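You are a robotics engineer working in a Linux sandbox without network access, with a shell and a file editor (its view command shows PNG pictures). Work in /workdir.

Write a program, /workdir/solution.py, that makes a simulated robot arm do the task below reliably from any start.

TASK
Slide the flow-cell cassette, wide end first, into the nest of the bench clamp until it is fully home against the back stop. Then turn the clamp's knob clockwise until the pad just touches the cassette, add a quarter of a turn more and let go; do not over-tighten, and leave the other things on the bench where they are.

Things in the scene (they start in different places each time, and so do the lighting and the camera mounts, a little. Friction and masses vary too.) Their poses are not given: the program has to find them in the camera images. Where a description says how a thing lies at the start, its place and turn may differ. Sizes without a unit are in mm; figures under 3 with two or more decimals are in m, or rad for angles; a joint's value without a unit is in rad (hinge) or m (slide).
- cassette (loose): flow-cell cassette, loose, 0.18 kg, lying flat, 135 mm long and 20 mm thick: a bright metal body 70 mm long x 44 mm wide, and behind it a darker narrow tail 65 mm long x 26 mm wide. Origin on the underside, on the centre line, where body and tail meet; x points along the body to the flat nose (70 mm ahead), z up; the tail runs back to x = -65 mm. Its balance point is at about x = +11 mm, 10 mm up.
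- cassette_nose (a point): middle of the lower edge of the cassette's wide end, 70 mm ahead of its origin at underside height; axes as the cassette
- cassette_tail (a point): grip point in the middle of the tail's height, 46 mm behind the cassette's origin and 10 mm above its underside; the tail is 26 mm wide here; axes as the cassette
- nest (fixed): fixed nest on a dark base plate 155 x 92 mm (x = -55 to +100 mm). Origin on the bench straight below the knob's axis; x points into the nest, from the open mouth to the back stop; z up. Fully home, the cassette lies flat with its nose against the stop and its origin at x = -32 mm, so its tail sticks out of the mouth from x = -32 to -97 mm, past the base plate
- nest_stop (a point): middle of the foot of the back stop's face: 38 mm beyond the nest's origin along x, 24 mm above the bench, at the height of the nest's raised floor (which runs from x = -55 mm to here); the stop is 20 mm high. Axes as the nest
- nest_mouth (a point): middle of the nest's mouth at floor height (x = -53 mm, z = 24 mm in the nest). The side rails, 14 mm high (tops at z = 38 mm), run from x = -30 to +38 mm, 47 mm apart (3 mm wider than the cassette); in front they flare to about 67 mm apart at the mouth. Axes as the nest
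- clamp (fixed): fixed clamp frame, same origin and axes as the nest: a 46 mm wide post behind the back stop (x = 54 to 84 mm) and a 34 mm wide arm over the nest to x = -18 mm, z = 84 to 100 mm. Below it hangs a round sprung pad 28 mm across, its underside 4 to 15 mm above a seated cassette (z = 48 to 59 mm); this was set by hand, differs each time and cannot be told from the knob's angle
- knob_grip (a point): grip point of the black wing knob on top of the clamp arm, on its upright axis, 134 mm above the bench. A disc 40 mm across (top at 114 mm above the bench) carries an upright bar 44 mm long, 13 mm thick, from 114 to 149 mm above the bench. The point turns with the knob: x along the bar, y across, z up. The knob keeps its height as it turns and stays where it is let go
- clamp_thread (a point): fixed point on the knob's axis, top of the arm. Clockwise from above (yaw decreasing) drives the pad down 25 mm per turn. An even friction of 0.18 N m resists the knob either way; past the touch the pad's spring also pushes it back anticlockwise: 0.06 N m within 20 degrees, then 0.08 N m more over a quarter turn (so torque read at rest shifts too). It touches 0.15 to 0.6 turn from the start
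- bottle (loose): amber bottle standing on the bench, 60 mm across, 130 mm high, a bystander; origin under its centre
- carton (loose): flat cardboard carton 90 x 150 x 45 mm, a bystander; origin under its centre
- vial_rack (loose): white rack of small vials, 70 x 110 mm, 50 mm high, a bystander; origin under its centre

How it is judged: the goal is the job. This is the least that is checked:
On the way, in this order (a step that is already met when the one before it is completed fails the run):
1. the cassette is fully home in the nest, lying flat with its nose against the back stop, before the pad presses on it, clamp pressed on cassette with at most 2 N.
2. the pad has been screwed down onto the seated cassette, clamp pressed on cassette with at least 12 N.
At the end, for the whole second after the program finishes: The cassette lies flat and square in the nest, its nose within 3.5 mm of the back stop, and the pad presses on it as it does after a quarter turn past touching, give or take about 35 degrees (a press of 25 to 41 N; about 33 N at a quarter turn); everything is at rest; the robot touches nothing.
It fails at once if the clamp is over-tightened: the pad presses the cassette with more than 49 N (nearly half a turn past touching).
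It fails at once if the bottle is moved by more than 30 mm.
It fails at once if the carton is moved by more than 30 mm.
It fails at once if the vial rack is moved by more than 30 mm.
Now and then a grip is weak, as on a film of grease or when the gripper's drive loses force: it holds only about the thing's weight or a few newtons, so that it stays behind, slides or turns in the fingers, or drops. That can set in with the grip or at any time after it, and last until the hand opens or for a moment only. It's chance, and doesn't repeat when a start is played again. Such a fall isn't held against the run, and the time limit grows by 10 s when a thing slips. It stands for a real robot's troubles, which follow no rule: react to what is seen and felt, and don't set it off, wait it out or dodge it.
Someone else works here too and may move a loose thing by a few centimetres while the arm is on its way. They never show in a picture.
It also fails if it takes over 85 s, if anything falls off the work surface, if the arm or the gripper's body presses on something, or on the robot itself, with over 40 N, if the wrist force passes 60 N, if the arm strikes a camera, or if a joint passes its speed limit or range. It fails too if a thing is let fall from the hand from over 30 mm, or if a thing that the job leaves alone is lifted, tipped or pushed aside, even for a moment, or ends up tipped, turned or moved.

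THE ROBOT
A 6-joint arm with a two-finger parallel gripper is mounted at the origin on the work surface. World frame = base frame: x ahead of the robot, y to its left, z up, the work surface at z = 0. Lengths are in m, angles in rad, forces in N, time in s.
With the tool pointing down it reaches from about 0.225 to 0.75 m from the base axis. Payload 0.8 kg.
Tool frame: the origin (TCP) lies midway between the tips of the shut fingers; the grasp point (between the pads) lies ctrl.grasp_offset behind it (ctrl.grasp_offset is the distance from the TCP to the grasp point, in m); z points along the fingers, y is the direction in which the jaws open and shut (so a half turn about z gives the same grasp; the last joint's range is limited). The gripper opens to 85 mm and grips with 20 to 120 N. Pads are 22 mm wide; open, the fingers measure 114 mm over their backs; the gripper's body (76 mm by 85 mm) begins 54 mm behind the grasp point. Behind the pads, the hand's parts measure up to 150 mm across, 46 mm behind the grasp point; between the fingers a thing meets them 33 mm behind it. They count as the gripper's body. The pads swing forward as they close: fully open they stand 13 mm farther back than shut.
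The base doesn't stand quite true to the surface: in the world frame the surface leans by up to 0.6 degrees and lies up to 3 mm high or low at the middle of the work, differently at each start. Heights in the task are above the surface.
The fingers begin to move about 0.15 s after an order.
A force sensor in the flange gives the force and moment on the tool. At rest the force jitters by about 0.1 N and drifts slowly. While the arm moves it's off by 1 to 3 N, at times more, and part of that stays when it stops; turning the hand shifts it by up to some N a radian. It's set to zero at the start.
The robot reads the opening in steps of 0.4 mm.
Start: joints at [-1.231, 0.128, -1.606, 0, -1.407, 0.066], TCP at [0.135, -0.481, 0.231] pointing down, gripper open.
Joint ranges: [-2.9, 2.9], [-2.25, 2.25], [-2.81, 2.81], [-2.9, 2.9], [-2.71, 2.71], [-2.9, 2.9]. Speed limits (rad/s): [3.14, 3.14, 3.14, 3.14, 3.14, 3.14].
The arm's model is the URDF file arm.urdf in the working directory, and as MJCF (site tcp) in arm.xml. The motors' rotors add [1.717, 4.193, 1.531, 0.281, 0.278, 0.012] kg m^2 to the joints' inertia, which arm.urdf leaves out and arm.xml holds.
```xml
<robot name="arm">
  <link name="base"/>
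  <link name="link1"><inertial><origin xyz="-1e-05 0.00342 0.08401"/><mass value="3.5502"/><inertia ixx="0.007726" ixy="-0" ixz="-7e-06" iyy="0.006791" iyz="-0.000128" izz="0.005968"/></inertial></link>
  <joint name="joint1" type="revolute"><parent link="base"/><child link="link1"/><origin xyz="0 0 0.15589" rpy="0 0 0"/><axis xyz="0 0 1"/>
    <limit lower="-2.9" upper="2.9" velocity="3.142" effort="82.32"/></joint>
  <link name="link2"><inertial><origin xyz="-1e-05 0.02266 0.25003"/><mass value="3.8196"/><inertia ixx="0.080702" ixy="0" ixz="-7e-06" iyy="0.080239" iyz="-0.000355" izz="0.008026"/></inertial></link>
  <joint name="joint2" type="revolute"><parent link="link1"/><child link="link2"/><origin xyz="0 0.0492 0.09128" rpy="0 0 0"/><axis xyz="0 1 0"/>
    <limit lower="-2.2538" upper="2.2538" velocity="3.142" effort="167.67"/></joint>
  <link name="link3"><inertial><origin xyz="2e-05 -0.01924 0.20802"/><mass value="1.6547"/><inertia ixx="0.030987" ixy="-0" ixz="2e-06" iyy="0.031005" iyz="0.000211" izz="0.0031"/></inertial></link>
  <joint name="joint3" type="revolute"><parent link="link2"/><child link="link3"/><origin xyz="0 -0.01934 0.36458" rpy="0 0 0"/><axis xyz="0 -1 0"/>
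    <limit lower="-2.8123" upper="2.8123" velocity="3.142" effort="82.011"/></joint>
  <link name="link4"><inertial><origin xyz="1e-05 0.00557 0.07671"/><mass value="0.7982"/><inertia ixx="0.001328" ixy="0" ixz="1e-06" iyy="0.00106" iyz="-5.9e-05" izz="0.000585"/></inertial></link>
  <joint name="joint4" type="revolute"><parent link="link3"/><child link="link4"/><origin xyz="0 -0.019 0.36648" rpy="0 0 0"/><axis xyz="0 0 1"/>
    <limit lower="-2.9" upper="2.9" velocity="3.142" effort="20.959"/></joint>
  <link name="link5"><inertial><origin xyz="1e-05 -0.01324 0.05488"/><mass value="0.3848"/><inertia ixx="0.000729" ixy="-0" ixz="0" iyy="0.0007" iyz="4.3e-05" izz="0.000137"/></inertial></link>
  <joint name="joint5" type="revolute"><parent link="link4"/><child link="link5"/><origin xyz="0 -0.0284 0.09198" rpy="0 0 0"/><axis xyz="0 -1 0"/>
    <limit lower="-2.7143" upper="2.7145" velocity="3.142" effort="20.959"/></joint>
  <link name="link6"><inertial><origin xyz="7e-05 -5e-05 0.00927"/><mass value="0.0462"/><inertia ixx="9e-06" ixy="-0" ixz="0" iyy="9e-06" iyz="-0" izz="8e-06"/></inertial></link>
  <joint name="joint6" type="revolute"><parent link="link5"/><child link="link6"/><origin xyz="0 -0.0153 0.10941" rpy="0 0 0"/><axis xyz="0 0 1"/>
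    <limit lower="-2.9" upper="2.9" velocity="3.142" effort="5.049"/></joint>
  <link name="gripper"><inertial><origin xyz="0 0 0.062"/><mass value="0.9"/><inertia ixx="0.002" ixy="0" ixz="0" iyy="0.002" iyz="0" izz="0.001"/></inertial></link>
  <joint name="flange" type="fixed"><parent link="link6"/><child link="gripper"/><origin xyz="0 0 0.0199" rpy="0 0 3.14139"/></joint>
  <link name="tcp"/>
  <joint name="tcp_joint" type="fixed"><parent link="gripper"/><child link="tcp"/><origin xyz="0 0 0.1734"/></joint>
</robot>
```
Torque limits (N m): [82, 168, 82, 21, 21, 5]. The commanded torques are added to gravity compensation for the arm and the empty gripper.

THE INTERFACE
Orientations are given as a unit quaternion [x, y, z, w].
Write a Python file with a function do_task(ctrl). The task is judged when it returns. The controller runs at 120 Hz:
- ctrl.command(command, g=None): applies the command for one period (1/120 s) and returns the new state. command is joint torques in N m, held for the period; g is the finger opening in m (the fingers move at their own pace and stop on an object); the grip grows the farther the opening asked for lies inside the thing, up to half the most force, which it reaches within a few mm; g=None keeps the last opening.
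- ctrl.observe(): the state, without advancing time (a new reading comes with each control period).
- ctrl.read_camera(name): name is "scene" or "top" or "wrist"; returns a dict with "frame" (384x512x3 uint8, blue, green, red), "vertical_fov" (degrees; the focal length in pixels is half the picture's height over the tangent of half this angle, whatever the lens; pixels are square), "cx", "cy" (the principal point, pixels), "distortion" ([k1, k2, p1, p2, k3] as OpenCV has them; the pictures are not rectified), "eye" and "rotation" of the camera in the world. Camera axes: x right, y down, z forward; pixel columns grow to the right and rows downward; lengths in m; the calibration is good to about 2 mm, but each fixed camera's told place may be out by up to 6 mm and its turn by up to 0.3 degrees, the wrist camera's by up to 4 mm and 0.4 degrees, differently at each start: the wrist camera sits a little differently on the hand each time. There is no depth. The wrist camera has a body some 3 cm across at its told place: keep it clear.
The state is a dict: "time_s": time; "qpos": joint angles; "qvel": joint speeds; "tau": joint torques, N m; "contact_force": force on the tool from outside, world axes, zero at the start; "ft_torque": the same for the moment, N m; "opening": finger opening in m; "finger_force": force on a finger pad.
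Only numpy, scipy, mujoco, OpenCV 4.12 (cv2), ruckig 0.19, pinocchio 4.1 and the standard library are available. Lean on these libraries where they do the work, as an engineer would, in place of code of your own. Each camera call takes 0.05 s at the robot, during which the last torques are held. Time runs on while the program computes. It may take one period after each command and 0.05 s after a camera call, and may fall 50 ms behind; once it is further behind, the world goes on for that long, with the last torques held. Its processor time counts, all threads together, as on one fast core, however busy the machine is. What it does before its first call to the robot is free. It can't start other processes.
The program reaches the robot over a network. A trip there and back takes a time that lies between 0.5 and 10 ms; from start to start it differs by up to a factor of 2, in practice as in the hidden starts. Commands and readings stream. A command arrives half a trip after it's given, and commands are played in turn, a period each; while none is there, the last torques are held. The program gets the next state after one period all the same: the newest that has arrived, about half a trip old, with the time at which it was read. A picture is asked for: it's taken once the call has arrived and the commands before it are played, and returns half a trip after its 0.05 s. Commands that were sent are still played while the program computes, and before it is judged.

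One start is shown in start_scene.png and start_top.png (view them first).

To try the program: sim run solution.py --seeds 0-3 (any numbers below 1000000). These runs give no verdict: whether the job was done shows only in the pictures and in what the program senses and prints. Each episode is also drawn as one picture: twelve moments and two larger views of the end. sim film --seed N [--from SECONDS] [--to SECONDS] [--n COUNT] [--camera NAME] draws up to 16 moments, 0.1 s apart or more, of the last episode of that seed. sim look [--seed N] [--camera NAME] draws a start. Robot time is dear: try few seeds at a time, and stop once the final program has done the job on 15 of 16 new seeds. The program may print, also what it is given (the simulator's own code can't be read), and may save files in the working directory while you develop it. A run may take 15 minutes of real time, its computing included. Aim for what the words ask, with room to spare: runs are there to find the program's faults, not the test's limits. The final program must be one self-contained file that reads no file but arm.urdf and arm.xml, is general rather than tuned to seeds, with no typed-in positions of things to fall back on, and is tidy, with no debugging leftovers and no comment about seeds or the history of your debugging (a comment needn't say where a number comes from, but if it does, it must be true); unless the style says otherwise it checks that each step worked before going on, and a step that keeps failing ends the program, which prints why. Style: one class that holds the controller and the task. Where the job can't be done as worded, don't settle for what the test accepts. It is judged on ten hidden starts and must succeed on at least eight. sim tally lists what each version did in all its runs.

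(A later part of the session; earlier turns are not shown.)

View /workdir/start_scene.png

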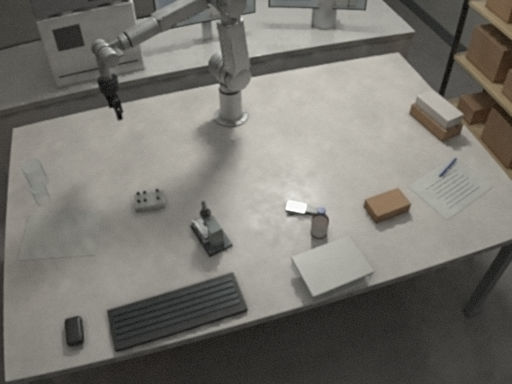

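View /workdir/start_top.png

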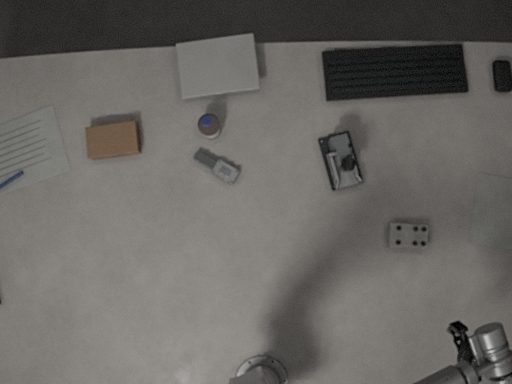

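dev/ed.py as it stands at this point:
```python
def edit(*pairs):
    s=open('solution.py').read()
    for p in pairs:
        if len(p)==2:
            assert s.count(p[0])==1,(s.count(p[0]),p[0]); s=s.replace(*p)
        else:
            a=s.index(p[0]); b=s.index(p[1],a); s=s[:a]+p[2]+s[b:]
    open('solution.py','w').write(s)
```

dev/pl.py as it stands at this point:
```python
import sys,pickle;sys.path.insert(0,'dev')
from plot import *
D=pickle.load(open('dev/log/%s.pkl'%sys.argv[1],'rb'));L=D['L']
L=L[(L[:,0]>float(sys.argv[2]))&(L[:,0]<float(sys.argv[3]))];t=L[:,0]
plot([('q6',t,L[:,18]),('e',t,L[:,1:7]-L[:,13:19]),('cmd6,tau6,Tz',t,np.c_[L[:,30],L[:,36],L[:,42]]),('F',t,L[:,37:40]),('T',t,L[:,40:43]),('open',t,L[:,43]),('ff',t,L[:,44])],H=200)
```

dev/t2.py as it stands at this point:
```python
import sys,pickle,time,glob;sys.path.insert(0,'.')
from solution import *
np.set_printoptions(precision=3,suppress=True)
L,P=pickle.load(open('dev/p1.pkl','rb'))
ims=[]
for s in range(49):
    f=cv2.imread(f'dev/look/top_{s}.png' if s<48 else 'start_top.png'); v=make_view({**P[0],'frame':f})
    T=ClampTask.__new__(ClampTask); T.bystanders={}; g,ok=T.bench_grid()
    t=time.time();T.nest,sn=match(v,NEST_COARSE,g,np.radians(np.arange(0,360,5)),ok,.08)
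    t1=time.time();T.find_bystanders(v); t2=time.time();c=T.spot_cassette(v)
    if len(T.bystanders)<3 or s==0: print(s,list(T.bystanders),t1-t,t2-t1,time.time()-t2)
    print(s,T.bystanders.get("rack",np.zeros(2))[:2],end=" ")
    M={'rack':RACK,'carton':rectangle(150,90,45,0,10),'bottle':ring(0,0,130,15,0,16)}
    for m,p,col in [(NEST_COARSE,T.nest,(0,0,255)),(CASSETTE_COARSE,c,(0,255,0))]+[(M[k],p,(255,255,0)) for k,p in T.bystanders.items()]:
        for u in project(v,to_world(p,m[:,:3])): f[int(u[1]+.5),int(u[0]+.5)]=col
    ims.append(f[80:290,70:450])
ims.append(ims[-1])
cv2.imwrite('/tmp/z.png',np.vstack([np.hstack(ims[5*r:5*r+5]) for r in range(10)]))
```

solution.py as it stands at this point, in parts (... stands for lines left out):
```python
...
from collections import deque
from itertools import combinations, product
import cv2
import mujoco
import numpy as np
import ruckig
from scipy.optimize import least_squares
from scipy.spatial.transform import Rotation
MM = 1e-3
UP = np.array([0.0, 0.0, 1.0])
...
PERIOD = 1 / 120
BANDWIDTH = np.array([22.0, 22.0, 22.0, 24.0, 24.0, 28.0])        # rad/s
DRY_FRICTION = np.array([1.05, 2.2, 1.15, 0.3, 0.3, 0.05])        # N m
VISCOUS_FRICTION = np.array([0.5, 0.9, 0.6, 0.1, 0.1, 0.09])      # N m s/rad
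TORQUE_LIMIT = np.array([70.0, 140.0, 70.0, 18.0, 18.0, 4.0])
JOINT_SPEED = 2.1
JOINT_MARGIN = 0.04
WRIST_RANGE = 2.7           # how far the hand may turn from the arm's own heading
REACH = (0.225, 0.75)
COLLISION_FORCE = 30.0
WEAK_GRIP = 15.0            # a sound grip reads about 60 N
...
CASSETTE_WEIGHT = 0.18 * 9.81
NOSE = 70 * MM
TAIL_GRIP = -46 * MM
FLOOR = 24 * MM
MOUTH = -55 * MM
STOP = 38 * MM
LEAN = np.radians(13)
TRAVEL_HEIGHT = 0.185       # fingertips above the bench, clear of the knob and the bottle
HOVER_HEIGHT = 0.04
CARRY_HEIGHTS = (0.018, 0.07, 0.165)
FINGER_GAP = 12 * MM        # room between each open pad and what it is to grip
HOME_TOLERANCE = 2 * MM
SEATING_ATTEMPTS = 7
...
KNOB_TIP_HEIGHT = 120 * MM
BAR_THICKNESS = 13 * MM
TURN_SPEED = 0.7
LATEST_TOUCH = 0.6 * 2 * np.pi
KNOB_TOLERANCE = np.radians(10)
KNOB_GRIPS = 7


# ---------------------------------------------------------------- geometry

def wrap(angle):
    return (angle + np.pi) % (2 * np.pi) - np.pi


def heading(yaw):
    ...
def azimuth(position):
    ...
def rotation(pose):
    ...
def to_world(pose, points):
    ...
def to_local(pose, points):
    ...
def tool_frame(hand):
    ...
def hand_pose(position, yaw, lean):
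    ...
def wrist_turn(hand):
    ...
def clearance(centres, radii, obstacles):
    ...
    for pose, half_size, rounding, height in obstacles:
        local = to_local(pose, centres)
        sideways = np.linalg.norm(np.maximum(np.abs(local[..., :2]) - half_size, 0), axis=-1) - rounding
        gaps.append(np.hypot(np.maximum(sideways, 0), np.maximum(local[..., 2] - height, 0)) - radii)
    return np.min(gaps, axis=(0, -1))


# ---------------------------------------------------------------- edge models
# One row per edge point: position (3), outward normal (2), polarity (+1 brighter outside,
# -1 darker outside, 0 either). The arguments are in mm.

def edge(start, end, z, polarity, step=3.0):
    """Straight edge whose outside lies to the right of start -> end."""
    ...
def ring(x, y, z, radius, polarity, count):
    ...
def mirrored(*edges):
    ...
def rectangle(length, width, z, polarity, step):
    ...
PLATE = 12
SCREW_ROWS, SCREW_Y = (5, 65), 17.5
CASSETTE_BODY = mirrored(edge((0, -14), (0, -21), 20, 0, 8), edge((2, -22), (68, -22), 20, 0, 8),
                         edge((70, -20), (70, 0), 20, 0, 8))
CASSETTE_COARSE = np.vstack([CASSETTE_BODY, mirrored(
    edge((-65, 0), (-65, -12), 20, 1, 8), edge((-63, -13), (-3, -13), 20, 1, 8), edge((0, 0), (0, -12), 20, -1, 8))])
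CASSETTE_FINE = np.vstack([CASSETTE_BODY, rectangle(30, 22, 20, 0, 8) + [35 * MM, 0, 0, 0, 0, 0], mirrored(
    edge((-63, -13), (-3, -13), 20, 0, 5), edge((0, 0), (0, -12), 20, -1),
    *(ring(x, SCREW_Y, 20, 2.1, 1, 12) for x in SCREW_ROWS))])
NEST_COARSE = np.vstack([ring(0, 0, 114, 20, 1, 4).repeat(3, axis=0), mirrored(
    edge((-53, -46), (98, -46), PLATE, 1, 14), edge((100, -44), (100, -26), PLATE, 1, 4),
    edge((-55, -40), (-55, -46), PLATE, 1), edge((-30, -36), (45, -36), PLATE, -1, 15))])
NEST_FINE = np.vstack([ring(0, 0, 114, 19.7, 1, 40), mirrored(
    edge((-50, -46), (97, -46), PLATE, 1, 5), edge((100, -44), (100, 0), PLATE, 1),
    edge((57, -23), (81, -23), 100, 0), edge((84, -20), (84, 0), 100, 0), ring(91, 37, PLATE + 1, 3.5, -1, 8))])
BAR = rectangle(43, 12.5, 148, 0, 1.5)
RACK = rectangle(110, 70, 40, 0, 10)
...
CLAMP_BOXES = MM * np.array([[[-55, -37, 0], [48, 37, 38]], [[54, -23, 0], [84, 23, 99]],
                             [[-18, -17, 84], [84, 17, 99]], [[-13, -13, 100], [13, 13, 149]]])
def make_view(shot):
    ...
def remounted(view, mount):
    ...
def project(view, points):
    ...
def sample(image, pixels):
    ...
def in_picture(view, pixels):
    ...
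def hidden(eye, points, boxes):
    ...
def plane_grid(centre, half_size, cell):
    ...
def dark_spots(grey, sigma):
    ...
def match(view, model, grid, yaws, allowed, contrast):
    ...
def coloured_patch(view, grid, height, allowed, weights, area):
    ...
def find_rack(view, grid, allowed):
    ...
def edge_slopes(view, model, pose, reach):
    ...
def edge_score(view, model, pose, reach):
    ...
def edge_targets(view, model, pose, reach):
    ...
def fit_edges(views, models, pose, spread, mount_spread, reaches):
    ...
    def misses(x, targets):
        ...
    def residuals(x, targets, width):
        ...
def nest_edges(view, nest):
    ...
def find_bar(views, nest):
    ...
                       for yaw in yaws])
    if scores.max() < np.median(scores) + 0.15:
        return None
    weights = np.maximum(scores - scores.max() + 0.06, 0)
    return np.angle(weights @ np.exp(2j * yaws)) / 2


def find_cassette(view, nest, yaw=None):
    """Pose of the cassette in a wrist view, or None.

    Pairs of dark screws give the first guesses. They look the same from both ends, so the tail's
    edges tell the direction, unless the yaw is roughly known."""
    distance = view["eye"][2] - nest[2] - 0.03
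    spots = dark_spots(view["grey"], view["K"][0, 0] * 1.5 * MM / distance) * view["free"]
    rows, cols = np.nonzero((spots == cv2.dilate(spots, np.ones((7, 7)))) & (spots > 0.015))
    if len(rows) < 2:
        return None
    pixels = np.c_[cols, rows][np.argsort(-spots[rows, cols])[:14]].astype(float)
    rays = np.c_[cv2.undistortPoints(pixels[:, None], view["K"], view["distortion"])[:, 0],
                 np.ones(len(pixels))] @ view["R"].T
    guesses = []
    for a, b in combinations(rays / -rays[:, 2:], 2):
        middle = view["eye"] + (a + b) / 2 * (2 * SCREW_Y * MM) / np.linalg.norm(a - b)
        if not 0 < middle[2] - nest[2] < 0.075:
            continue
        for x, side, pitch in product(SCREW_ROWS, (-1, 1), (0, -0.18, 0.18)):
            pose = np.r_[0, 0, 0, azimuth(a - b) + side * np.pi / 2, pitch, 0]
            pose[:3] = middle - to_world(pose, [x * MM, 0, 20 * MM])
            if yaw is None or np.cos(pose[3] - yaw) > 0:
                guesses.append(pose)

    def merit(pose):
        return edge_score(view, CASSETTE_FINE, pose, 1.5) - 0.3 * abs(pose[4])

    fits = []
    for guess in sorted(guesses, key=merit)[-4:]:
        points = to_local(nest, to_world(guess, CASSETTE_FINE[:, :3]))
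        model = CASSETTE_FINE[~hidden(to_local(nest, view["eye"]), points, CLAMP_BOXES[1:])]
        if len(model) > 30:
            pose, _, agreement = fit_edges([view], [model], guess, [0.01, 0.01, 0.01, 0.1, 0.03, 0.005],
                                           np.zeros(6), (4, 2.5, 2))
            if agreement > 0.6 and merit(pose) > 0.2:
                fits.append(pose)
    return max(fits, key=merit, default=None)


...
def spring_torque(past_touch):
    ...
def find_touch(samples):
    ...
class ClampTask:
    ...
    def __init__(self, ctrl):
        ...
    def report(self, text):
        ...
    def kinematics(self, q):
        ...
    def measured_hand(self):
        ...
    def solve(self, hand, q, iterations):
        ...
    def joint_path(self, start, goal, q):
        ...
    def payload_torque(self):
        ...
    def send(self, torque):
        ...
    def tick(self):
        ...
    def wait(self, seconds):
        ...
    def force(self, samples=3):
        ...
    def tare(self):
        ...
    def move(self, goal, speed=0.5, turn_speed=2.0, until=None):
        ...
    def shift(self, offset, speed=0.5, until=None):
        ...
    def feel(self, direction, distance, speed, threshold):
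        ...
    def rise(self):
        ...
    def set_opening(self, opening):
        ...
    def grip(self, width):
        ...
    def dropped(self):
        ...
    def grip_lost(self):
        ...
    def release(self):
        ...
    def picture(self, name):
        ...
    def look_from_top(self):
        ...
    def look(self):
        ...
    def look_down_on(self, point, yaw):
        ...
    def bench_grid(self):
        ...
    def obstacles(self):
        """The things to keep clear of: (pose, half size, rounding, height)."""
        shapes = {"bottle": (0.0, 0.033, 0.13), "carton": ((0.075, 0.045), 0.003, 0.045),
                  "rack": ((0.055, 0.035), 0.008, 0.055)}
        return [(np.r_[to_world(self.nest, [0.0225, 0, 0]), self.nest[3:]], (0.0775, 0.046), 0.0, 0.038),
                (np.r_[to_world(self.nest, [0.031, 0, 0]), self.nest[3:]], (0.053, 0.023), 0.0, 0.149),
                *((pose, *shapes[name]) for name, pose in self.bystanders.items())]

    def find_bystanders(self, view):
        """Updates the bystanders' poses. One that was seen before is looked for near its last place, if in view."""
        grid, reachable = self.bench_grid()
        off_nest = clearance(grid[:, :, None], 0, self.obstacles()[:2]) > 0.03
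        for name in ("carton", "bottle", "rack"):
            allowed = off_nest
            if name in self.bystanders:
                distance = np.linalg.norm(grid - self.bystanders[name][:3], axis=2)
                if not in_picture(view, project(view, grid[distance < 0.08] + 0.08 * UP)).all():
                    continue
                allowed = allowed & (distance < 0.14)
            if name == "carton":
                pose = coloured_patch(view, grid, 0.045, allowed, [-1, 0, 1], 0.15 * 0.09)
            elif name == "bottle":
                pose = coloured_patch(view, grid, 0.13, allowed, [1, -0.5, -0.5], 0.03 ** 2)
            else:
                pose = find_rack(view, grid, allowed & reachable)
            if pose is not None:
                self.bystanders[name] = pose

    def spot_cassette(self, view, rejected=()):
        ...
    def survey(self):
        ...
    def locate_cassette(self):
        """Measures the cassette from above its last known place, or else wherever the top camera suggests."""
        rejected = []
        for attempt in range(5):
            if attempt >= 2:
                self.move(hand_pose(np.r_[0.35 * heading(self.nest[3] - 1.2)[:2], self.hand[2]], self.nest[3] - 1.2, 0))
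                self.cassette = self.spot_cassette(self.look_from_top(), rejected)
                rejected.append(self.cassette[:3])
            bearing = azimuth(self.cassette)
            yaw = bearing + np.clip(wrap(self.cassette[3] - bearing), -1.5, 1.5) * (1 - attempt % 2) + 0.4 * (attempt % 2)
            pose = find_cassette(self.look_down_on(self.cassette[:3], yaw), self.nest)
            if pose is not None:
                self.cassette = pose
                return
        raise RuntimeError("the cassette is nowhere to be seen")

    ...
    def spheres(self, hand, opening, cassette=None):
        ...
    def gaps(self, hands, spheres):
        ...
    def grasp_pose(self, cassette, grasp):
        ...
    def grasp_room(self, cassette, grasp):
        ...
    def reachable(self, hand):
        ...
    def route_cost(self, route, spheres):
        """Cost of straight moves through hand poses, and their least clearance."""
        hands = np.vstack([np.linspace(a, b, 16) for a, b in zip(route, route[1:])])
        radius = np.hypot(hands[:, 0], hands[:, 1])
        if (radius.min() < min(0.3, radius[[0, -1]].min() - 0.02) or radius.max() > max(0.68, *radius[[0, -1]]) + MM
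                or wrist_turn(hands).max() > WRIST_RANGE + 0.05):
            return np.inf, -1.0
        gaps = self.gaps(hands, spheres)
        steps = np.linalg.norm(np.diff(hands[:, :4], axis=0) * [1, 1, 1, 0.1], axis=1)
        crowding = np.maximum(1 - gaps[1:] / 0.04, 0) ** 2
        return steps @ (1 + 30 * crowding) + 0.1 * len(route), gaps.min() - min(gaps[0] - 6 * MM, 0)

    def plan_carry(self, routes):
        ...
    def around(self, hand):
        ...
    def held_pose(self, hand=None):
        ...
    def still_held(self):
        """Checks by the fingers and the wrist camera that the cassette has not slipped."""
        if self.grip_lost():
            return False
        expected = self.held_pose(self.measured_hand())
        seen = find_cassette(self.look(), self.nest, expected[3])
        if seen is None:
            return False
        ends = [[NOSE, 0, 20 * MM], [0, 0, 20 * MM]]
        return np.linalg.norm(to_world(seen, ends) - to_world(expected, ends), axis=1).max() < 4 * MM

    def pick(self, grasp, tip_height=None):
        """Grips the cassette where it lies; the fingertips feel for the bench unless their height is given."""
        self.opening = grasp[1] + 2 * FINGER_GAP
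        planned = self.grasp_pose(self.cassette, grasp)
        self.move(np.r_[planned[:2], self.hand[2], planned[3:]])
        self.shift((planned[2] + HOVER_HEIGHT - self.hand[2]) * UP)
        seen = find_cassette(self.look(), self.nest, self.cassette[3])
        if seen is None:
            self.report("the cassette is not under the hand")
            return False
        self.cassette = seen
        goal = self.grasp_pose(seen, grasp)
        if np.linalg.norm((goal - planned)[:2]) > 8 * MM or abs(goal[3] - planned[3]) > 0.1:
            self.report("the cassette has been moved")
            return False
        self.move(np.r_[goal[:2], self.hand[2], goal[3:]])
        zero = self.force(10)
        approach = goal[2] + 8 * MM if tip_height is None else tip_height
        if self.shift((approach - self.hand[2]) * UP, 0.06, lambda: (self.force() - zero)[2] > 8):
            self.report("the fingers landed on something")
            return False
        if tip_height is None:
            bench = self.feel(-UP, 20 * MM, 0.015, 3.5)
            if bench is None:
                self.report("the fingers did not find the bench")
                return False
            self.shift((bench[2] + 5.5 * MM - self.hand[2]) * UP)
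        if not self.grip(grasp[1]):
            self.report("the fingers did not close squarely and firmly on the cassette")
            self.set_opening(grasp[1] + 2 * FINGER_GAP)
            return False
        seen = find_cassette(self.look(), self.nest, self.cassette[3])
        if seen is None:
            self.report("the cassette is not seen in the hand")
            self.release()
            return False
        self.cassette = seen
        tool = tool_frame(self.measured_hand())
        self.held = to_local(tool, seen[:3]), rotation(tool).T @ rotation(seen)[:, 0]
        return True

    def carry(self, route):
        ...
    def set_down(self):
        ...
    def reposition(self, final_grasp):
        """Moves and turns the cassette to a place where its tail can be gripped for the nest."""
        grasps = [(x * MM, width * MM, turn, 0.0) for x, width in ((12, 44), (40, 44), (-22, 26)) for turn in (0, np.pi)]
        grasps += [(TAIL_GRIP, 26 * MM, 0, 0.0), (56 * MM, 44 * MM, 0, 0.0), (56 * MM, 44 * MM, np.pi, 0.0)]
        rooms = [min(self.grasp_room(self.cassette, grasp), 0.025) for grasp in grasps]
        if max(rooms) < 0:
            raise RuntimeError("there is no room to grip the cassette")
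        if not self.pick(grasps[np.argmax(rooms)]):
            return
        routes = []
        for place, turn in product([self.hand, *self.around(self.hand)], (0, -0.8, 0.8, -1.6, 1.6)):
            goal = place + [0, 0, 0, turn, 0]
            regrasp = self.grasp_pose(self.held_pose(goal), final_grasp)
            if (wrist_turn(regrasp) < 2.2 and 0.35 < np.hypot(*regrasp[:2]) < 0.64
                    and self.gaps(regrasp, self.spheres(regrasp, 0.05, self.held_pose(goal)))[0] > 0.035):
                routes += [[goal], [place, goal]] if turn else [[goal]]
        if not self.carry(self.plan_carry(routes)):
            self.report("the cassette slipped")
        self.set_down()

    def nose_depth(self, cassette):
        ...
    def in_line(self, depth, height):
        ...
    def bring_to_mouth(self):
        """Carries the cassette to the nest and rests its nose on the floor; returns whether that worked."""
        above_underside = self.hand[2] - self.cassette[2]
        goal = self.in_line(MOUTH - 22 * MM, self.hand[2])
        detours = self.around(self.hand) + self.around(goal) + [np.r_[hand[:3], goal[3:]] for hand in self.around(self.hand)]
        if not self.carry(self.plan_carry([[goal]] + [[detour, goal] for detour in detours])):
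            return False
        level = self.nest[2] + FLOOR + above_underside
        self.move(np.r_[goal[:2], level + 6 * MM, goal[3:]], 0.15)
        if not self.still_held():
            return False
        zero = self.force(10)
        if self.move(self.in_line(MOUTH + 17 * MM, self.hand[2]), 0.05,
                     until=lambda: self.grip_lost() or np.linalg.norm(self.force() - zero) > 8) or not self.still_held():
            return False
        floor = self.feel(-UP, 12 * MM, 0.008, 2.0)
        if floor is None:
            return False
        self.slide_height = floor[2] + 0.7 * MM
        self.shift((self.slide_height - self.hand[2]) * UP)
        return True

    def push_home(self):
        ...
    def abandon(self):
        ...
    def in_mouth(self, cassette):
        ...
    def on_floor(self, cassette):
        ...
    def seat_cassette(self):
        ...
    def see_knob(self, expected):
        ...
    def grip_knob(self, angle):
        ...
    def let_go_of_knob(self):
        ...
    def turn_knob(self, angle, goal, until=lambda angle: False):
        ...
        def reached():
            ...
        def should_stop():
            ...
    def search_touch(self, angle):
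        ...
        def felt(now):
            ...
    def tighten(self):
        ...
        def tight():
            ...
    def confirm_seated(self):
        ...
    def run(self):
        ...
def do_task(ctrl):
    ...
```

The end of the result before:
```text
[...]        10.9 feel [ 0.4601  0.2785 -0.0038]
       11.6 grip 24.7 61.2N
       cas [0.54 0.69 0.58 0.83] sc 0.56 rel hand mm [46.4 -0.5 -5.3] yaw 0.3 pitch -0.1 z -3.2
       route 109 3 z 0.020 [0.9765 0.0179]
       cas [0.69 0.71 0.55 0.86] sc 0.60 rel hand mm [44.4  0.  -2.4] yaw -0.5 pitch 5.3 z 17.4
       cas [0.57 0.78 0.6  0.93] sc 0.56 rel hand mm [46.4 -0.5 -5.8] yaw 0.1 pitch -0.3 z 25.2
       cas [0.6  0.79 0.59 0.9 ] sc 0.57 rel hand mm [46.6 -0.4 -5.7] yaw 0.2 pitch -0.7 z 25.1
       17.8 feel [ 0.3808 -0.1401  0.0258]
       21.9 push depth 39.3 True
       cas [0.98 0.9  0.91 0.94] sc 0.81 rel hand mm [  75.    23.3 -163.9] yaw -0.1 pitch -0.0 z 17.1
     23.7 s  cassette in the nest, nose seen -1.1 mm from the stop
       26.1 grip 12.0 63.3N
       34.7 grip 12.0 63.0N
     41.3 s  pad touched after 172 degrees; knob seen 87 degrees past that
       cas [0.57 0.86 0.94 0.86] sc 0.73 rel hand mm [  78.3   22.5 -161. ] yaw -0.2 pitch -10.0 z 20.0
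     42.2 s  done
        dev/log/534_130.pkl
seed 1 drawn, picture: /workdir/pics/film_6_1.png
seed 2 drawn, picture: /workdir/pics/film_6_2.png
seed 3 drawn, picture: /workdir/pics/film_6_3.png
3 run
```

```bash
cd /workdir; cat > dev/vw.py <<'E'
import sys,pickle;sys.path.insert(0,'.')
from solution import *
ims=[]
for a in sys.argv[1:]:
  n,t0,t1=a.split(':');D=pickle.load(open('dev/log/%s.pkl'%n,'rb'))
  for v in D['V']:
    if not float(t0)<v['t']<float(t1):continue
    f=v['frame'].copy(); f[v['free']==0,0]+=50
    if v.get('cas') is not None:
        for u in project(v,to_world(v['cas'],CASSETTE_FINE[:,:3])): cv2.circle(f,(int(u[0]+.5),int(u[1]+.5)),0,(0,0,255))
    cv2.putText(f,'%.1f'%v['t'],(5,20),0,.7,(0,255,255)); ims.append(f)
while len(ims)%3: ims.append(0*ims[0])
cv2.imwrite('/tmp/z.png',np.vstack([np.hstack(ims[i:i+3]) for i in range(0,len(ims),3)]))
E
python dev/vw.py 534_130:7:25 520_41:8:12
```

View /tmp/z.png

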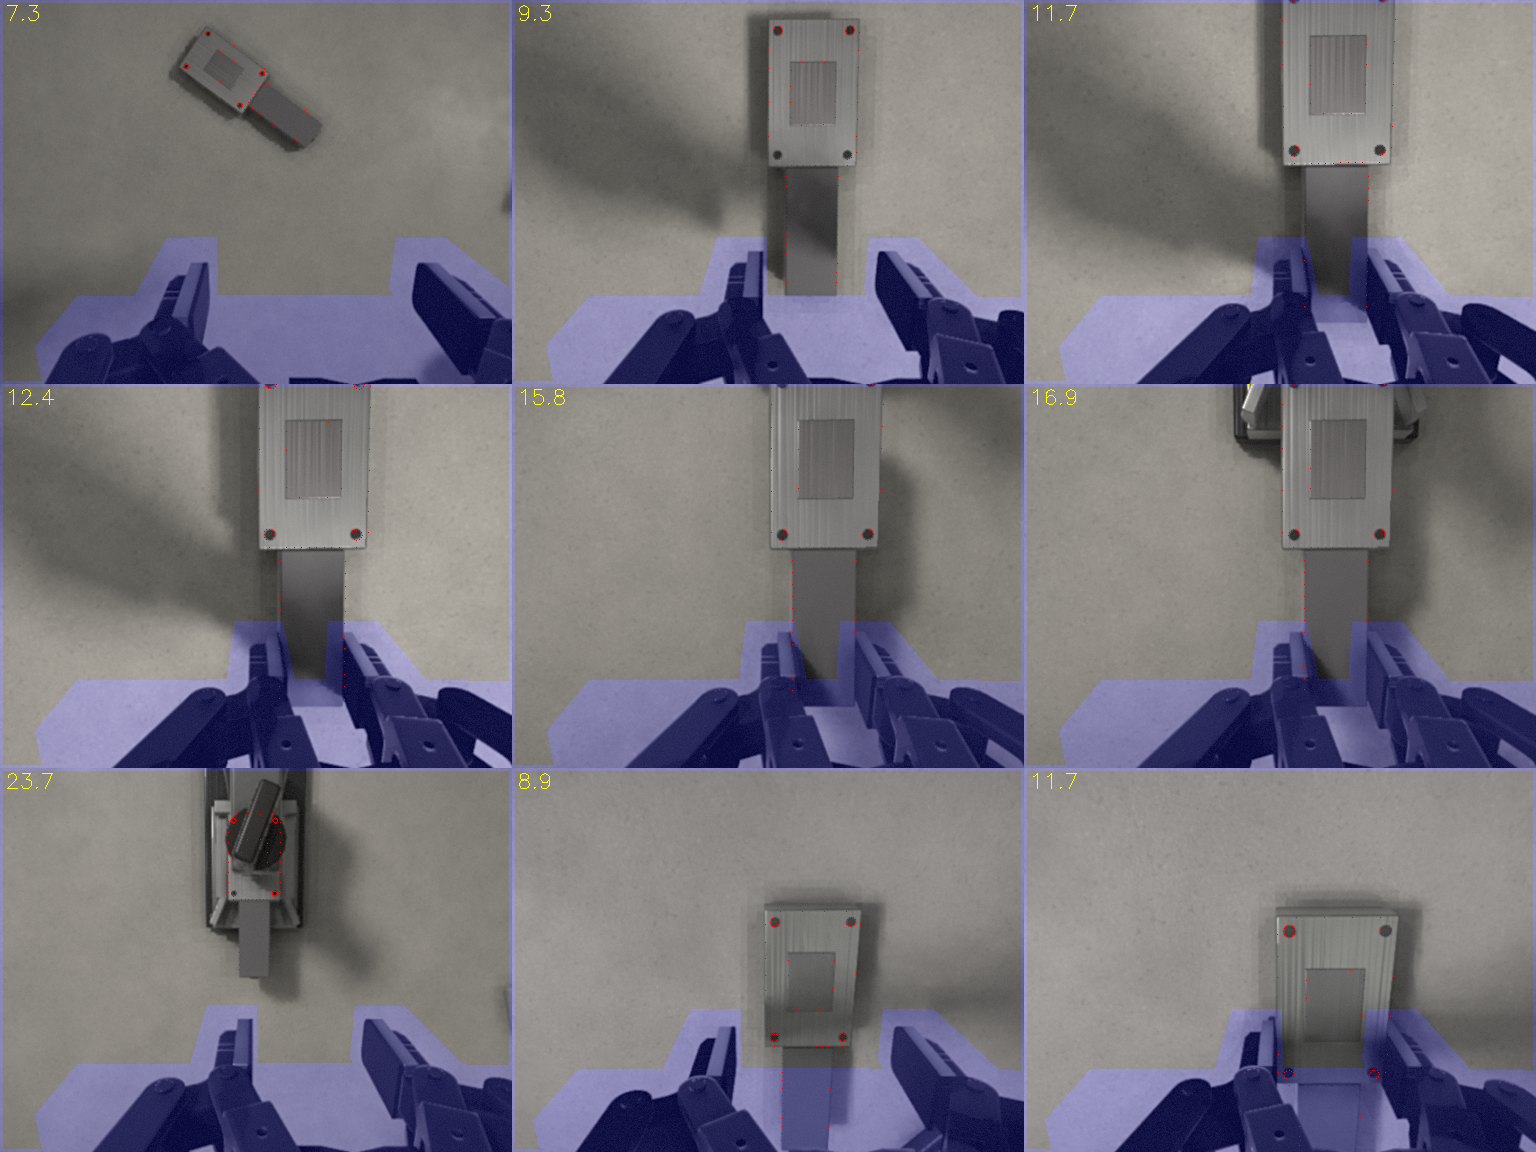

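```bash
cd /workdir; python - <<'E'
import sys;sys.path.insert(0,'dev')
from ed import edit
edit(
('def find_cassette(view, nest, yaw=None):','    distance = view','''def fit_cassette(view, nest, guess):
    """Refines a guess of the cassette's pose; returns it with the share of the visible edges that agree."""
    points = to_local(nest, to_world(guess, CASSETTE_FINE[:, :3]))
    model = CASSETTE_FINE[~hidden(to_local(nest, view["eye"]), points, CLAMP_BOXES[1:])]
    if len(model) < 30:
        return guess, 0.0
    pose, _, agreement = fit_edges([view], [model], guess, [0.01, 0.01, 0.01, 0.1, 0.02, 0.005],
                                   np.zeros(6), (4, 2.5, 2))
    return pose, agreement


def find_cassette(view, nest, expected=None):
    """Pose of the cassette in a wrist view, or None.

    If it is not where expected, pairs of dark screws give the guesses. They look the same from both
    ends, so the expected yaw, or else the tail's edges, tell the direction."""
    if expected is not None:
        pose, agreement = fit_cassette(view, nest, expected)
        if agreement > 0.8:
            return pose
'''),
('if yaw is None or np.cos(pose[3] - yaw) > 0:','if expected is None or np.cos(pose[3] - expected[3]) > 0:'),
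('(0, -0.18, 0.18)','(0, -0.18, -0.06, 0.06, 0.18)'),
('    fits = []\n','# ------------------------------','''    fits = [fit_cassette(view, nest, guess) for guess in sorted(guesses, key=merit)[-5:]]
    return max((pose for pose, agreement in fits if agreement > 0.65 and merit(pose) > 0.2), key=merit, default=None)


'''),
('self.nest, expected[3])','self.nest, expected)'),
('''self.nest, self.cassette[3])
        if seen is None:
            self.report("the cassette is not under''','''self.nest, self.cassette)
        if seen is None:
            self.report("the cassette is not under'''),
('self.nest, self.cassette[3])','self.nest, self.cassette)'),
('''            if pose is not None:
                self.cassette = pose
                return
''','''            if pose is not None and (self.in_mouth(pose) or self.clear_of_nest(pose[None, :3], 5 * MM)):
                self.cassette = pose
                return
'''),
('off_nest = clearance(grid[:, :, None], 0, self.obstacles()[:2]) > 0.03','off_nest = self.clear_of_nest(grid[:, :, None], 0.03)'),
('    def find_bystanders(self','''    def clear_of_nest(self, points, margin):
        return clearance(points, 0, self.obstacles()[:1]) > margin

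    def find_bystanders(self'''),
('        grasps = [(x * MM, width','        rooms =','''        grasps = [(x * MM, 44 * MM, turn, 0.0) for x in (12, 36) for turn in (0, np.pi)]
        grasps += [(56 * MM, 44 * MM, np.pi, 0.0), (-22 * MM, 26 * MM, 0, 0.0), (TAIL_GRIP, 26 * MM, 0, 0.0)]
'''),
('min(0.3, radius','min(0.28, radius'),
('''        return steps @ (1 + 30 * crowding) + 0.1 * len(route), gaps.min() - min(gaps[0] - 6 * MM, 0)''',
'''        still_to_go = np.linalg.norm((route[-1][:3] - to_world(self.nest, [-0.2, 0, 0]))[:2])
        return steps @ (1 + 30 * crowding) + 0.1 * len(route) + still_to_go, gaps.min() - min(gaps[0] - 6 * MM, 0)'''),
('        detours = self.around(self.hand) + self','            return False\n        level','''        nearby = self.around(self.hand)
        detours = nearby + self.around(goal) + [np.r_[hand[:3], goal[3:]] for hand in nearby]
        beside = [goal + np.r_[rotation(self.nest) @ [back, side, 0], 0, 0] for back in (0, -0.04) for side in (-0.1, 0.1)]
        routes = [[goal], *([hand, goal] for hand in detours), *([*pair, goal] for pair in product(nearby[12:], beside))]
        if not self.carry(self.plan_carry(routes)):
'''),
)
E
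sim run dev/dbg.py --seeds 5-8 | grep -v '   cas'
```

```text
seed 5: ran (39.28 s, 0.94 s of it while the program computed)
  peaks (forces smoothed over 0.04 s; joint_speed as a share of its limit): {'wrist_N': 11.3, 'joint_speed': 0.63}
  printed:
       nestfit (array([ 0.6334, -0.142 , -0.0061, -0.1537, -0.0003,  0.0039]), array([-0.0026,  0.0044, -0.0011,  0.0015,  0.0013, -0.    ]), np.float64(0.8258706467661692))
      5.6 s  nest at [ 0.633 -0.142 -0.006 -0.154]; also seen: carton, bottle, rack
       10.5 feel [ 0.5538  0.041  -0.0017]
       11.2 grip 24.7 62.0N
       route 205 3 z 0.022 [0.6719 0.0179]
       16.5 feel [ 0.482  -0.1187  0.0257]
       20.3 push depth 38.1 True
     22.1 s  cassette in the nest, nose seen -1.1 mm from the stop
       24.5 grip 12.3 63.9N
       33.6 grip 12.3 64.0N
     37.1 s  pad touched after 90 degrees; knob seen 90 degrees past that
     37.7 s  done
        dev/log/633_142.pkl
seed 6: ran (44.3 s, 1.04 s of it while the program computed)
  peaks (forces smoothed over 0.04 s; joint_speed as a share of its limit): {'wrist_N': 11.83, 'joint_speed': 0.64}
  printed:
       nestfit (array([ 0.6218, -0.1358,  0.0002, -0.0852,  0.0021,  0.0008]), array([-0.0022,  0.0008,  0.0001,  0.0039,  0.0011, -0.    ]), np.float64(0.885))
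      5.6 s  nest at [ 0.622 -0.136  0.    -0.085]; also seen: carton, bottle, rack
       11.4 feel [0.4995 0.2456 0.0019]
       12.1 grip 24.7 61.3N
       route 205 3 z 0.025 [0.9415 0.0177]
       18.7 feel [ 0.469  -0.123   0.0293]
       22.5 push depth 38.0 True
     24.3 s  cassette in the nest, nose seen -0.1 mm from the stop
       26.8 grip 12.0 63.6N
       35.1 grip 12.0 63.4N
     42.0 s  pad touched after 173 degrees; knob seen 87 degrees past that
     42.7 s  done
        dev/log/621_135.pkl
seed 7: ran (50.33 s, 0.81 s of it while the program computed)
  peaks (forces smoothed over 0.04 s; joint_speed as a share of its limit): {'wrist_N': 11.91, 'joint_speed': 0.65}
  printed:
       nestfit (array([ 0.5637, -0.0106, -0.0015, -0.1892, -0.0019,  0.0031]), array([-0.    ,  0.0007, -0.0003,  0.0036,  0.0001,  0.    ]), np.float64(0.8417085427135679))
      5.8 s  nest at [ 0.564 -0.011 -0.001 -0.189]; also seen: carton, bottle, rack
      7.3 s  repositioning the cassette for a grip on its tail
       12.0 feel [ 0.4793  0.1243 -0.0046]
       12.8 grip 42.6 64.0N
       route 72 2 z 0.019 [0.438  0.0496]
       16.1 feel [0.3756 0.0643 0.0005]
       23.0 feel [0.382  0.1456 0.0006]
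       23.7 grip 24.7 60.1N
       route 205 3 z 0.024 [0.6363 0.0178]
       29.3 feel [0.4129 0.0186 0.03  ]
       33.3 push depth 39.0 True
     35.1 s  cassette in the nest, nose seen -0.8 mm from the stop
       38.9 grip 12.3 62.9N
     48.0 s  pad touched after 130 degrees; knob seen 88 degrees past that
     48.8 s  done
        dev/log/563_10.pkl
seed 8: ran (44.35 s, 0.99 s of it while the program computed)
  peaks (forces smoothed over 0.04 s; joint_speed as a share of its limit): {'wrist_N': 10.43, 'joint_speed': 0.63}; upsets: ['cassette was moved 16 mm at 8.8 s']
  printed:
       nestfit (array([ 0.6728,  0.0754, -0.0037,  0.1994,  0.0005, -0.0007]), array([ 0.0001,  0.0002, -0.0009,  0.0027, -0.002 , -0.0002]), np.float64(0.885286783042394))
      5.9 s  nest at [ 0.673  0.075 -0.004  0.199]; also seen: carton, bottle, rack
      9.6 s  the cassette has been moved
       14.3 feel [ 0.4526  0.1417 -0.0014]
       15.0 grip 24.7 61.3N
       route 205 3 z 0.022 [0.5672 0.0177]
       19.6 feel [0.523  0.0451 0.0274]
       23.5 push depth 38.1 True
     25.3 s  cassette in the nest, nose seen -0.5 mm from the stop
       27.8 grip 12.3 63.5N
       36.5 grip 12.3 63.6N
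     42.1 s  pad touched after 150 degrees; knob seen 88 degrees past that
     42.7 s  done
        dev/log/672_75.pkl
seed 5 drawn, picture: /workdir/pics/film_10_5.png
seed 6 drawn, picture: /workdir/pics/film_10_6.png
seed 7 drawn, picture: /workdir/pics/film_10_7.png
seed 8 drawn, picture: /workdir/pics/film_10_8.png
4 run
```

```bash
cd /workdir; cat > dev/inj.py <<'E'
exec(open('dev/dbg.py').read())
class Wrap:
    def __init__(s,c): s.c=c; s.t0=None; s.observe=c.observe; s.read_camera=c.read_camera; s.t=0
    def arm(s,delay,dur,g,spoof): s.t0=s.t+delay; s.dur=dur; s.g=g; s.spoof=spoof; print('   FAULT at %.1f'%s.t0,dur,g,spoof)
    def command(s,tau,g):
        on=s.t0 is not None and s.t0<s.t<s.t0+s.dur
        if on and g>s.g: s.t0=None; on=False
        st=s.c.command(tau,s.g if on else g); s.t=st['time_s']
        if on and s.spoof: st={**st,'finger_force':60.}
        return st
class Inj(Dbg): pass
def hook(name,*args):
    f=getattr(Dbg,name); done=[]
    def g(s,*a):
        if not done: done.append(1); s.ctrl.arm(*args)
        return f(s,*a)
    setattr(Inj,name,g)
def do_task(ctrl): run(Inj(Wrap(ctrl)))
E
mk(){ (echo "exec(open('dev/inj.py').read())"; echo "$2") > dev/f$1.py; }
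mk A "hook('carry',1.5,20,.0259,True); hook('search_touch',1.6,20,.018,False)"
mk B "hook('push_home',0.0,.5,.034,False); hook('search_touch',2.5,.3,.016,False)"
mk C "hook('push_home',0.3,20,.02595,True)"
for p in "A 29" "B 41" "C 23"; do set -- $p; sim run dev/f$1.py --seeds $2; done
```

```text
seed 29: ran (54.6 s, 1.02 s of it while the program computed)
  peaks (forces smoothed over 0.04 s; joint_speed as a share of its limit): {'wrist_N': 12.33, 'joint_speed': 0.65}
  printed:
       nestfit (array([ 0.4943, -0.1043, -0.0004, -0.158 , -0.0018, -0.0043]), array([-0.0007, -0.0012, -0.0002,  0.0016, -0.0009, -0.0001]), np.float64(0.865))
      5.6 s  nest at [ 0.494 -0.104 -0.    -0.158]; also seen: carton, bottle, rack
       cas [0.96 0.97 0.97 0.97 0.98] sc 0.88 rel hand mm [  78.    17.3 -193.1] yaw 5.8 pitch 0.4 z -8.6
       cas [0.94] sc 0.91 rel hand mm [ 45.   -0.9 -37. ] yaw 0.0 pitch 0.4 z -5.3
       10.5 feel [ 0.5604  0.207  -0.0027]
       11.2 grip 24.7 61.8N
       cas [0.92] sc 0.69 rel hand mm [46.1 -1.  -7.8] yaw 0.8 pitch 0.4 z -4.8
       route 205 4 z 0.021 [1.1566 0.0178]
       FAULT at 12.8 20 0.0259 True
       cas [0.91] sc 0.69 rel hand mm [46.1 -1.1 -8.3] yaw 0.8 pitch 0.4 z 12.5
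       cas [0.53 0.69 0.55 0.59 0.62 0.71] sc 0.75 rel hand mm [ 40.9  -1.6 -23.8] yaw 0.5 pitch 12.5 z 13.6
     16.0 s  the cassette slipped or is blocked: putting it down
       18.0 feel [ 0.3046 -0.0739  0.0064]
       cas [1.   0.98 0.98 0.99 0.99] sc 0.83 rel hand mm [  77.1   24.1 -190.4] yaw -0.5 pitch -0.1 z -5.8
       cas [0.94] sc 0.86 rel hand mm [ 44.9  -1.4 -35.5] yaw -0.0 pitch -0.4 z -1.4
       23.1 feel [ 0.3045 -0.0747 -0.0001]
       23.8 grip 24.7 60.9N
       cas [0.88] sc 0.63 rel hand mm [46.1 -0.6 -6.5] yaw 0.6 pitch -0.2 z -0.7
       route 205 2 z 0.023 [0.2206 0.017 ]
       cas [0.85] sc 0.65 rel hand mm [46.  -0.5 -6.8] yaw 0.4 pitch -0.0 z 16.7
       cas [0.82] sc 0.64 rel hand mm [46.1 -0.5 -6.9] yaw 0.4 pitch -0.1 z 28.9
       cas [0.79 0.83 0.8  0.78 0.78 0.78] sc 0.66 rel hand mm [46.  -0.5 -6.7] yaw 0.4 pitch -0.1 z 28.9
       27.6 feel [ 0.3431 -0.0801  0.0291]
       31.3 push depth 38.1 True
       cas [1.   0.95 0.86 0.93 0.94] sc 0.77 rel hand mm [  75.8   23.8 -162.2] yaw 0.2 pitch -0.1 z 22.4
     33.1 s  cassette in the nest, nose seen -0.6 mm from the stop
       35.5 grip 12.3 62.9N
       FAULT at 37.1 20 0.018 False
     38.5 s  the grip on the knob did not hold
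       43.5 grip 12.0 64.1N
     52.4 s  pad touched after 178 degrees; knob seen 88 degrees past that
       cas [0.48 0.92 0.85 0.92 0.91] sc 0.64 rel hand mm [  75.5   22.6 -164.2] yaw -0.1 pitch -0.1 z 20.5
     53.0 s  done
        dev/log/494_104.pkl
seed 29 drawn, picture: /workdir/pics/film_11_29.png
1 run
seed 41: ran (73.96 s, 1.27 s of it while the program computed)
  peaks (forces smoothed over 0.04 s; joint_speed as a share of its limit): {'wrist_N': 11.89, 'joint_speed': 0.65}; upsets: ['cassette was moved 15 mm at 2.0 s']
  printed:
       nestfit (array([ 0.6219, -0.0268,  0.0016,  0.228 , -0.0008, -0.004 ]), array([-0.0002,  0.0025,  0.0006,  0.0047, -0.0046, -0.0004]), np.float64(0.8233830845771144))
      5.7 s  nest at [ 0.622 -0.027  0.002  0.228]; also seen: carton, bottle, rack
       cas [0.99 0.99 0.98 0.99 0.99] sc 0.89 rel hand mm [  60.3   15.9 -191.7] yaw 3.7 pitch 0.2 z -5.1
       cas [0.94] sc 0.92 rel hand mm [ 45.7  -0.7 -36.9] yaw -0.0 pitch 0.6 z -1.8
       10.3 feel [ 0.645   0.1107 -0.0004]
       11.0 grip 24.7 62.1N
       cas [0.76 0.59 0.64 0.69 0.76 0.79] sc 0.57 rel hand mm [46.2 -0.8 -6.1] yaw 0.6 pitch -0.0 z -0.7
       route 205 4 z 0.023 [1.0863 0.0179]
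       cas [0.85] sc 0.58 rel hand mm [46.2 -0.8 -6.5] yaw 0.7 pitch 0.0 z 16.5
       cas [0.92] sc 0.57 rel hand mm [46.  -0.8 -6.7] yaw 0.7 pitch 0.4 z 30.8
       cas [0.88] sc 0.57 rel hand mm [45.9 -0.7 -6.4] yaw 0.4 pitch 0.7 z 30.9
       17.5 feel [ 0.4725 -0.0618  0.0308]
       FAULT at 17.7 0.5 0.034 False
       17.9 push depth -37.5 False
     17.9 s  the cassette slipped or is blocked: putting it down
       cas [0.95 0.96 0.92 0.82 0.92] sc 0.87 rel hand mm [ 101.7   23.3 -164.9] yaw -0.2 pitch -1.5 z 21.7
     20.4 s  cassette lies askew in the mouth
       cas [0.7  0.71 0.85 0.81 0.91 0.89] sc 0.87 rel hand mm [ 47.9  -0.5 -43.8] yaw -0.4 pitch -5.5 z 16.6
       24.7 feel [ 0.4707 -0.0621  0.0009]
       25.4 grip 24.7 60.6N
       cas [0.82] sc 0.52 rel hand mm [46.2 -0.5  9.2] yaw -0.0 pitch -6.4 z 15.9
     25.5 s  the cassette slipped or is blocked: putting it down
       26.8 feel [ 0.4286 -0.0719  0.0064]
       cas [0.99 0.99 0.99 0.99 0.99] sc 0.89 rel hand mm [  76.5   23.3 -189.2] yaw 0.8 pitch -0.0 z -2.5
       cas [0.96] sc 0.90 rel hand mm [ 45.3  -0.9 -36.7] yaw -0.2 pitch 0.3 z 0.6
       31.9 feel [ 0.4294 -0.0725  0.0009]
       32.6 grip 24.7 61.4N
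       cas [0.88] sc 0.56 rel hand mm [46.2 -0.8 -5.7] yaw 0.5 pitch 0.2 z 1.0
       route 205 2 z 0.024 [0.2498 0.0178]
       cas [0.88] sc 0.57 rel hand mm [46.3 -0.8 -6.1] yaw 0.6 pitch 0.2 z 18.3
       cas [0.88] sc 0.58 rel hand mm [46.3 -0.9 -6.1] yaw 0.6 pitch 0.3 z 30.9
       cas [0.93] sc 0.57 rel hand mm [46.3 -0.9 -6.2] yaw 0.3 pitch 0.4 z 30.7
       35.8 feel [ 0.4719 -0.0617  0.0351]
       36.2 push depth -37.5 False
     36.2 s  the cassette slipped or is blocked: putting it down
       38.7 feel [ 0.4271 -0.0724  0.0101]
       cas [0.98 0.99 0.99 0.98 0.98] sc 0.89 rel hand mm [  76.4   23.  -189.2] yaw -0.3 pitch 0.2 z -2.5
       cas [0.95] sc 0.88 rel hand mm [ 45.5  -1.  -37.1] yaw 0.0 pitch 0.1 z 0.4
       43.9 feel [ 0.4272 -0.0733  0.0009]
       44.6 grip 24.7 61.3N
       cas [0.86] sc 0.56 rel hand mm [46.2 -0.8 -5.8] yaw 0.5 pitch 0.1 z 0.9
       route 205 2 z 0.024 [0.2631 0.0179]
       cas [0.85] sc 0.57 rel hand mm [46.2 -0.8 -5.9] yaw 0.5 pitch 0.5 z 18.5
       cas [0.83] sc 0.58 rel hand mm [46.2 -0.8 -5.9] yaw 0.5 pitch 0.5 z 31.2
       cas [0.85] sc 0.58 rel hand mm [46.2 -0.7 -5.7] yaw 0.4 pitch 0.5 z 31.3
       48.4 feel [ 0.4721 -0.0617  0.0303]
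       52.5 push depth 38.9 True
       cas [0.93 0.95 0.89 0.95 0.91] sc 0.70 rel hand mm [  76.4   23.7 -162.6] yaw 0.3 pitch -3.5 z 24.1
     54.3 s  cassette in the nest, nose seen -0.8 mm from the stop
       56.6 grip 12.0 62.8N
       FAULT at 59.1 0.3 0.016 False
     60.6 s  the grip on the knob did not hold
       65.5 grip 12.0 62.7N
     71.5 s  pad touched after 124 degrees; knob seen 89 degrees past that
       cas [0.91 0.93 0.94 0.93 0.9 ] sc 0.71 rel hand mm [  74.    22.6 -163.8] yaw 0.0 pitch -0.0 z 22.9
     72.3 s  done
        dev/log/621_26.pkl
seed 41 drawn, picture: /workdir/pics/film_12_41.png
1 run
seed 23: ran (50.79 s, 0.82 s of it while the program computed)
  peaks (forces smoothed over 0.04 s; joint_speed as a share of its limit): {'wrist_N': 8.74, 'joint_speed': 0.63}; upsets: ['cassette was moved 27 mm at 6.8 s']
  printed:
       nestfit (array([ 0.6411, -0.1612,  0.0027, -0.2723, -0.003 , -0.0019]), array([-0.0012, -0.0007,  0.0006,  0.0032, -0.0025, -0.0003]), np.float64(0.8567839195979899))
      5.6 s  nest at [ 0.641 -0.161  0.003 -0.272]; also seen: carton, bottle, rack
       cas [0.96 0.96 0.94 0.98 0.98] sc 0.85 rel hand mm [  82.9    9.3 -191.8] yaw 19.7 pitch 0.1 z -4.1
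      7.6 s  repositioning the cassette for a grip on its tail
       cas [0.85] sc 0.88 rel hand mm [ 20.3  -0.  -36.8] yaw -0.0 pitch -0.0 z -0.8
       10.9 feel [ 0.6647  0.2208 -0.0011]
       11.6 grip 24.7 61.8N
       cas [0.84] sc 0.74 rel hand mm [22.  -0.6 -4.1] yaw 0.2 pitch 0.4 z 0.6
       route 35 2 z 0.022 [0.7458 0.0154]
       cas [0.83] sc 0.73 rel hand mm [22.  -0.7 -4. ] yaw 0.2 pitch 0.6 z 18.4
       14.3 feel [0.5448 0.2209 0.0043]
       cas [0.97 0.94 0.96 0.99 1.  ] sc 0.87 rel hand mm [  76.7   23.1 -191.7] yaw 15.6 pitch 0.4 z -3.9
       cas [0.86] sc 0.86 rel hand mm [ 45.5  -0.3 -37.3] yaw -0.1 pitch 0.7 z -1.0
       19.6 feel [0.5588 0.2029 0.0004]
       20.3 grip 24.7 61.9N
       cas [0.83] sc 0.57 rel hand mm [45.7 -0.1 -5.4] yaw 0.2 pitch 1.1 z 0.7
       route 205 3 z 0.024 [0.8634 0.0178]
       cas [0.82] sc 0.60 rel hand mm [45.5 -0.  -5.2] yaw 0.2 pitch 1.8 z 18.6
       cas [0.9] sc 0.66 rel hand mm [45.9 -0.6 -6.8] yaw 0.3 pitch 1.1 z 31.1
       cas [0.9] sc 0.65 rel hand mm [45.8 -0.6 -6.6] yaw 0.2 pitch 1.2 z 31.2
       26.3 feel [ 0.4938 -0.1198  0.0321]
       FAULT at 26.8 20 0.02595 True
       30.4 push depth 42.2 True
       cas [0.77 0.8  0.89 0.86 0.86] sc 0.74 rel hand mm [  71.1   23.  -166.2] yaw 0.5 pitch -0.2 z 21.5
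     32.2 s  cassette in the nest, nose seen -1.2 mm from the stop
       34.7 grip 12.0 63.4N
       42.8 grip 12.0 63.1N
     48.6 s  pad touched after 131 degrees; knob seen 87 degrees past that
       cas [0.88 0.91 0.94 0.91 0.93] sc 0.78 rel hand mm [  75.5   22.4 -165.3] yaw -0.4 pitch 0.1 z 22.5
     49.2 s  done
        dev/log/641_161.pkl
seed 23 drawn, picture: /workdir/pics/film_13_23.png
1 run
```

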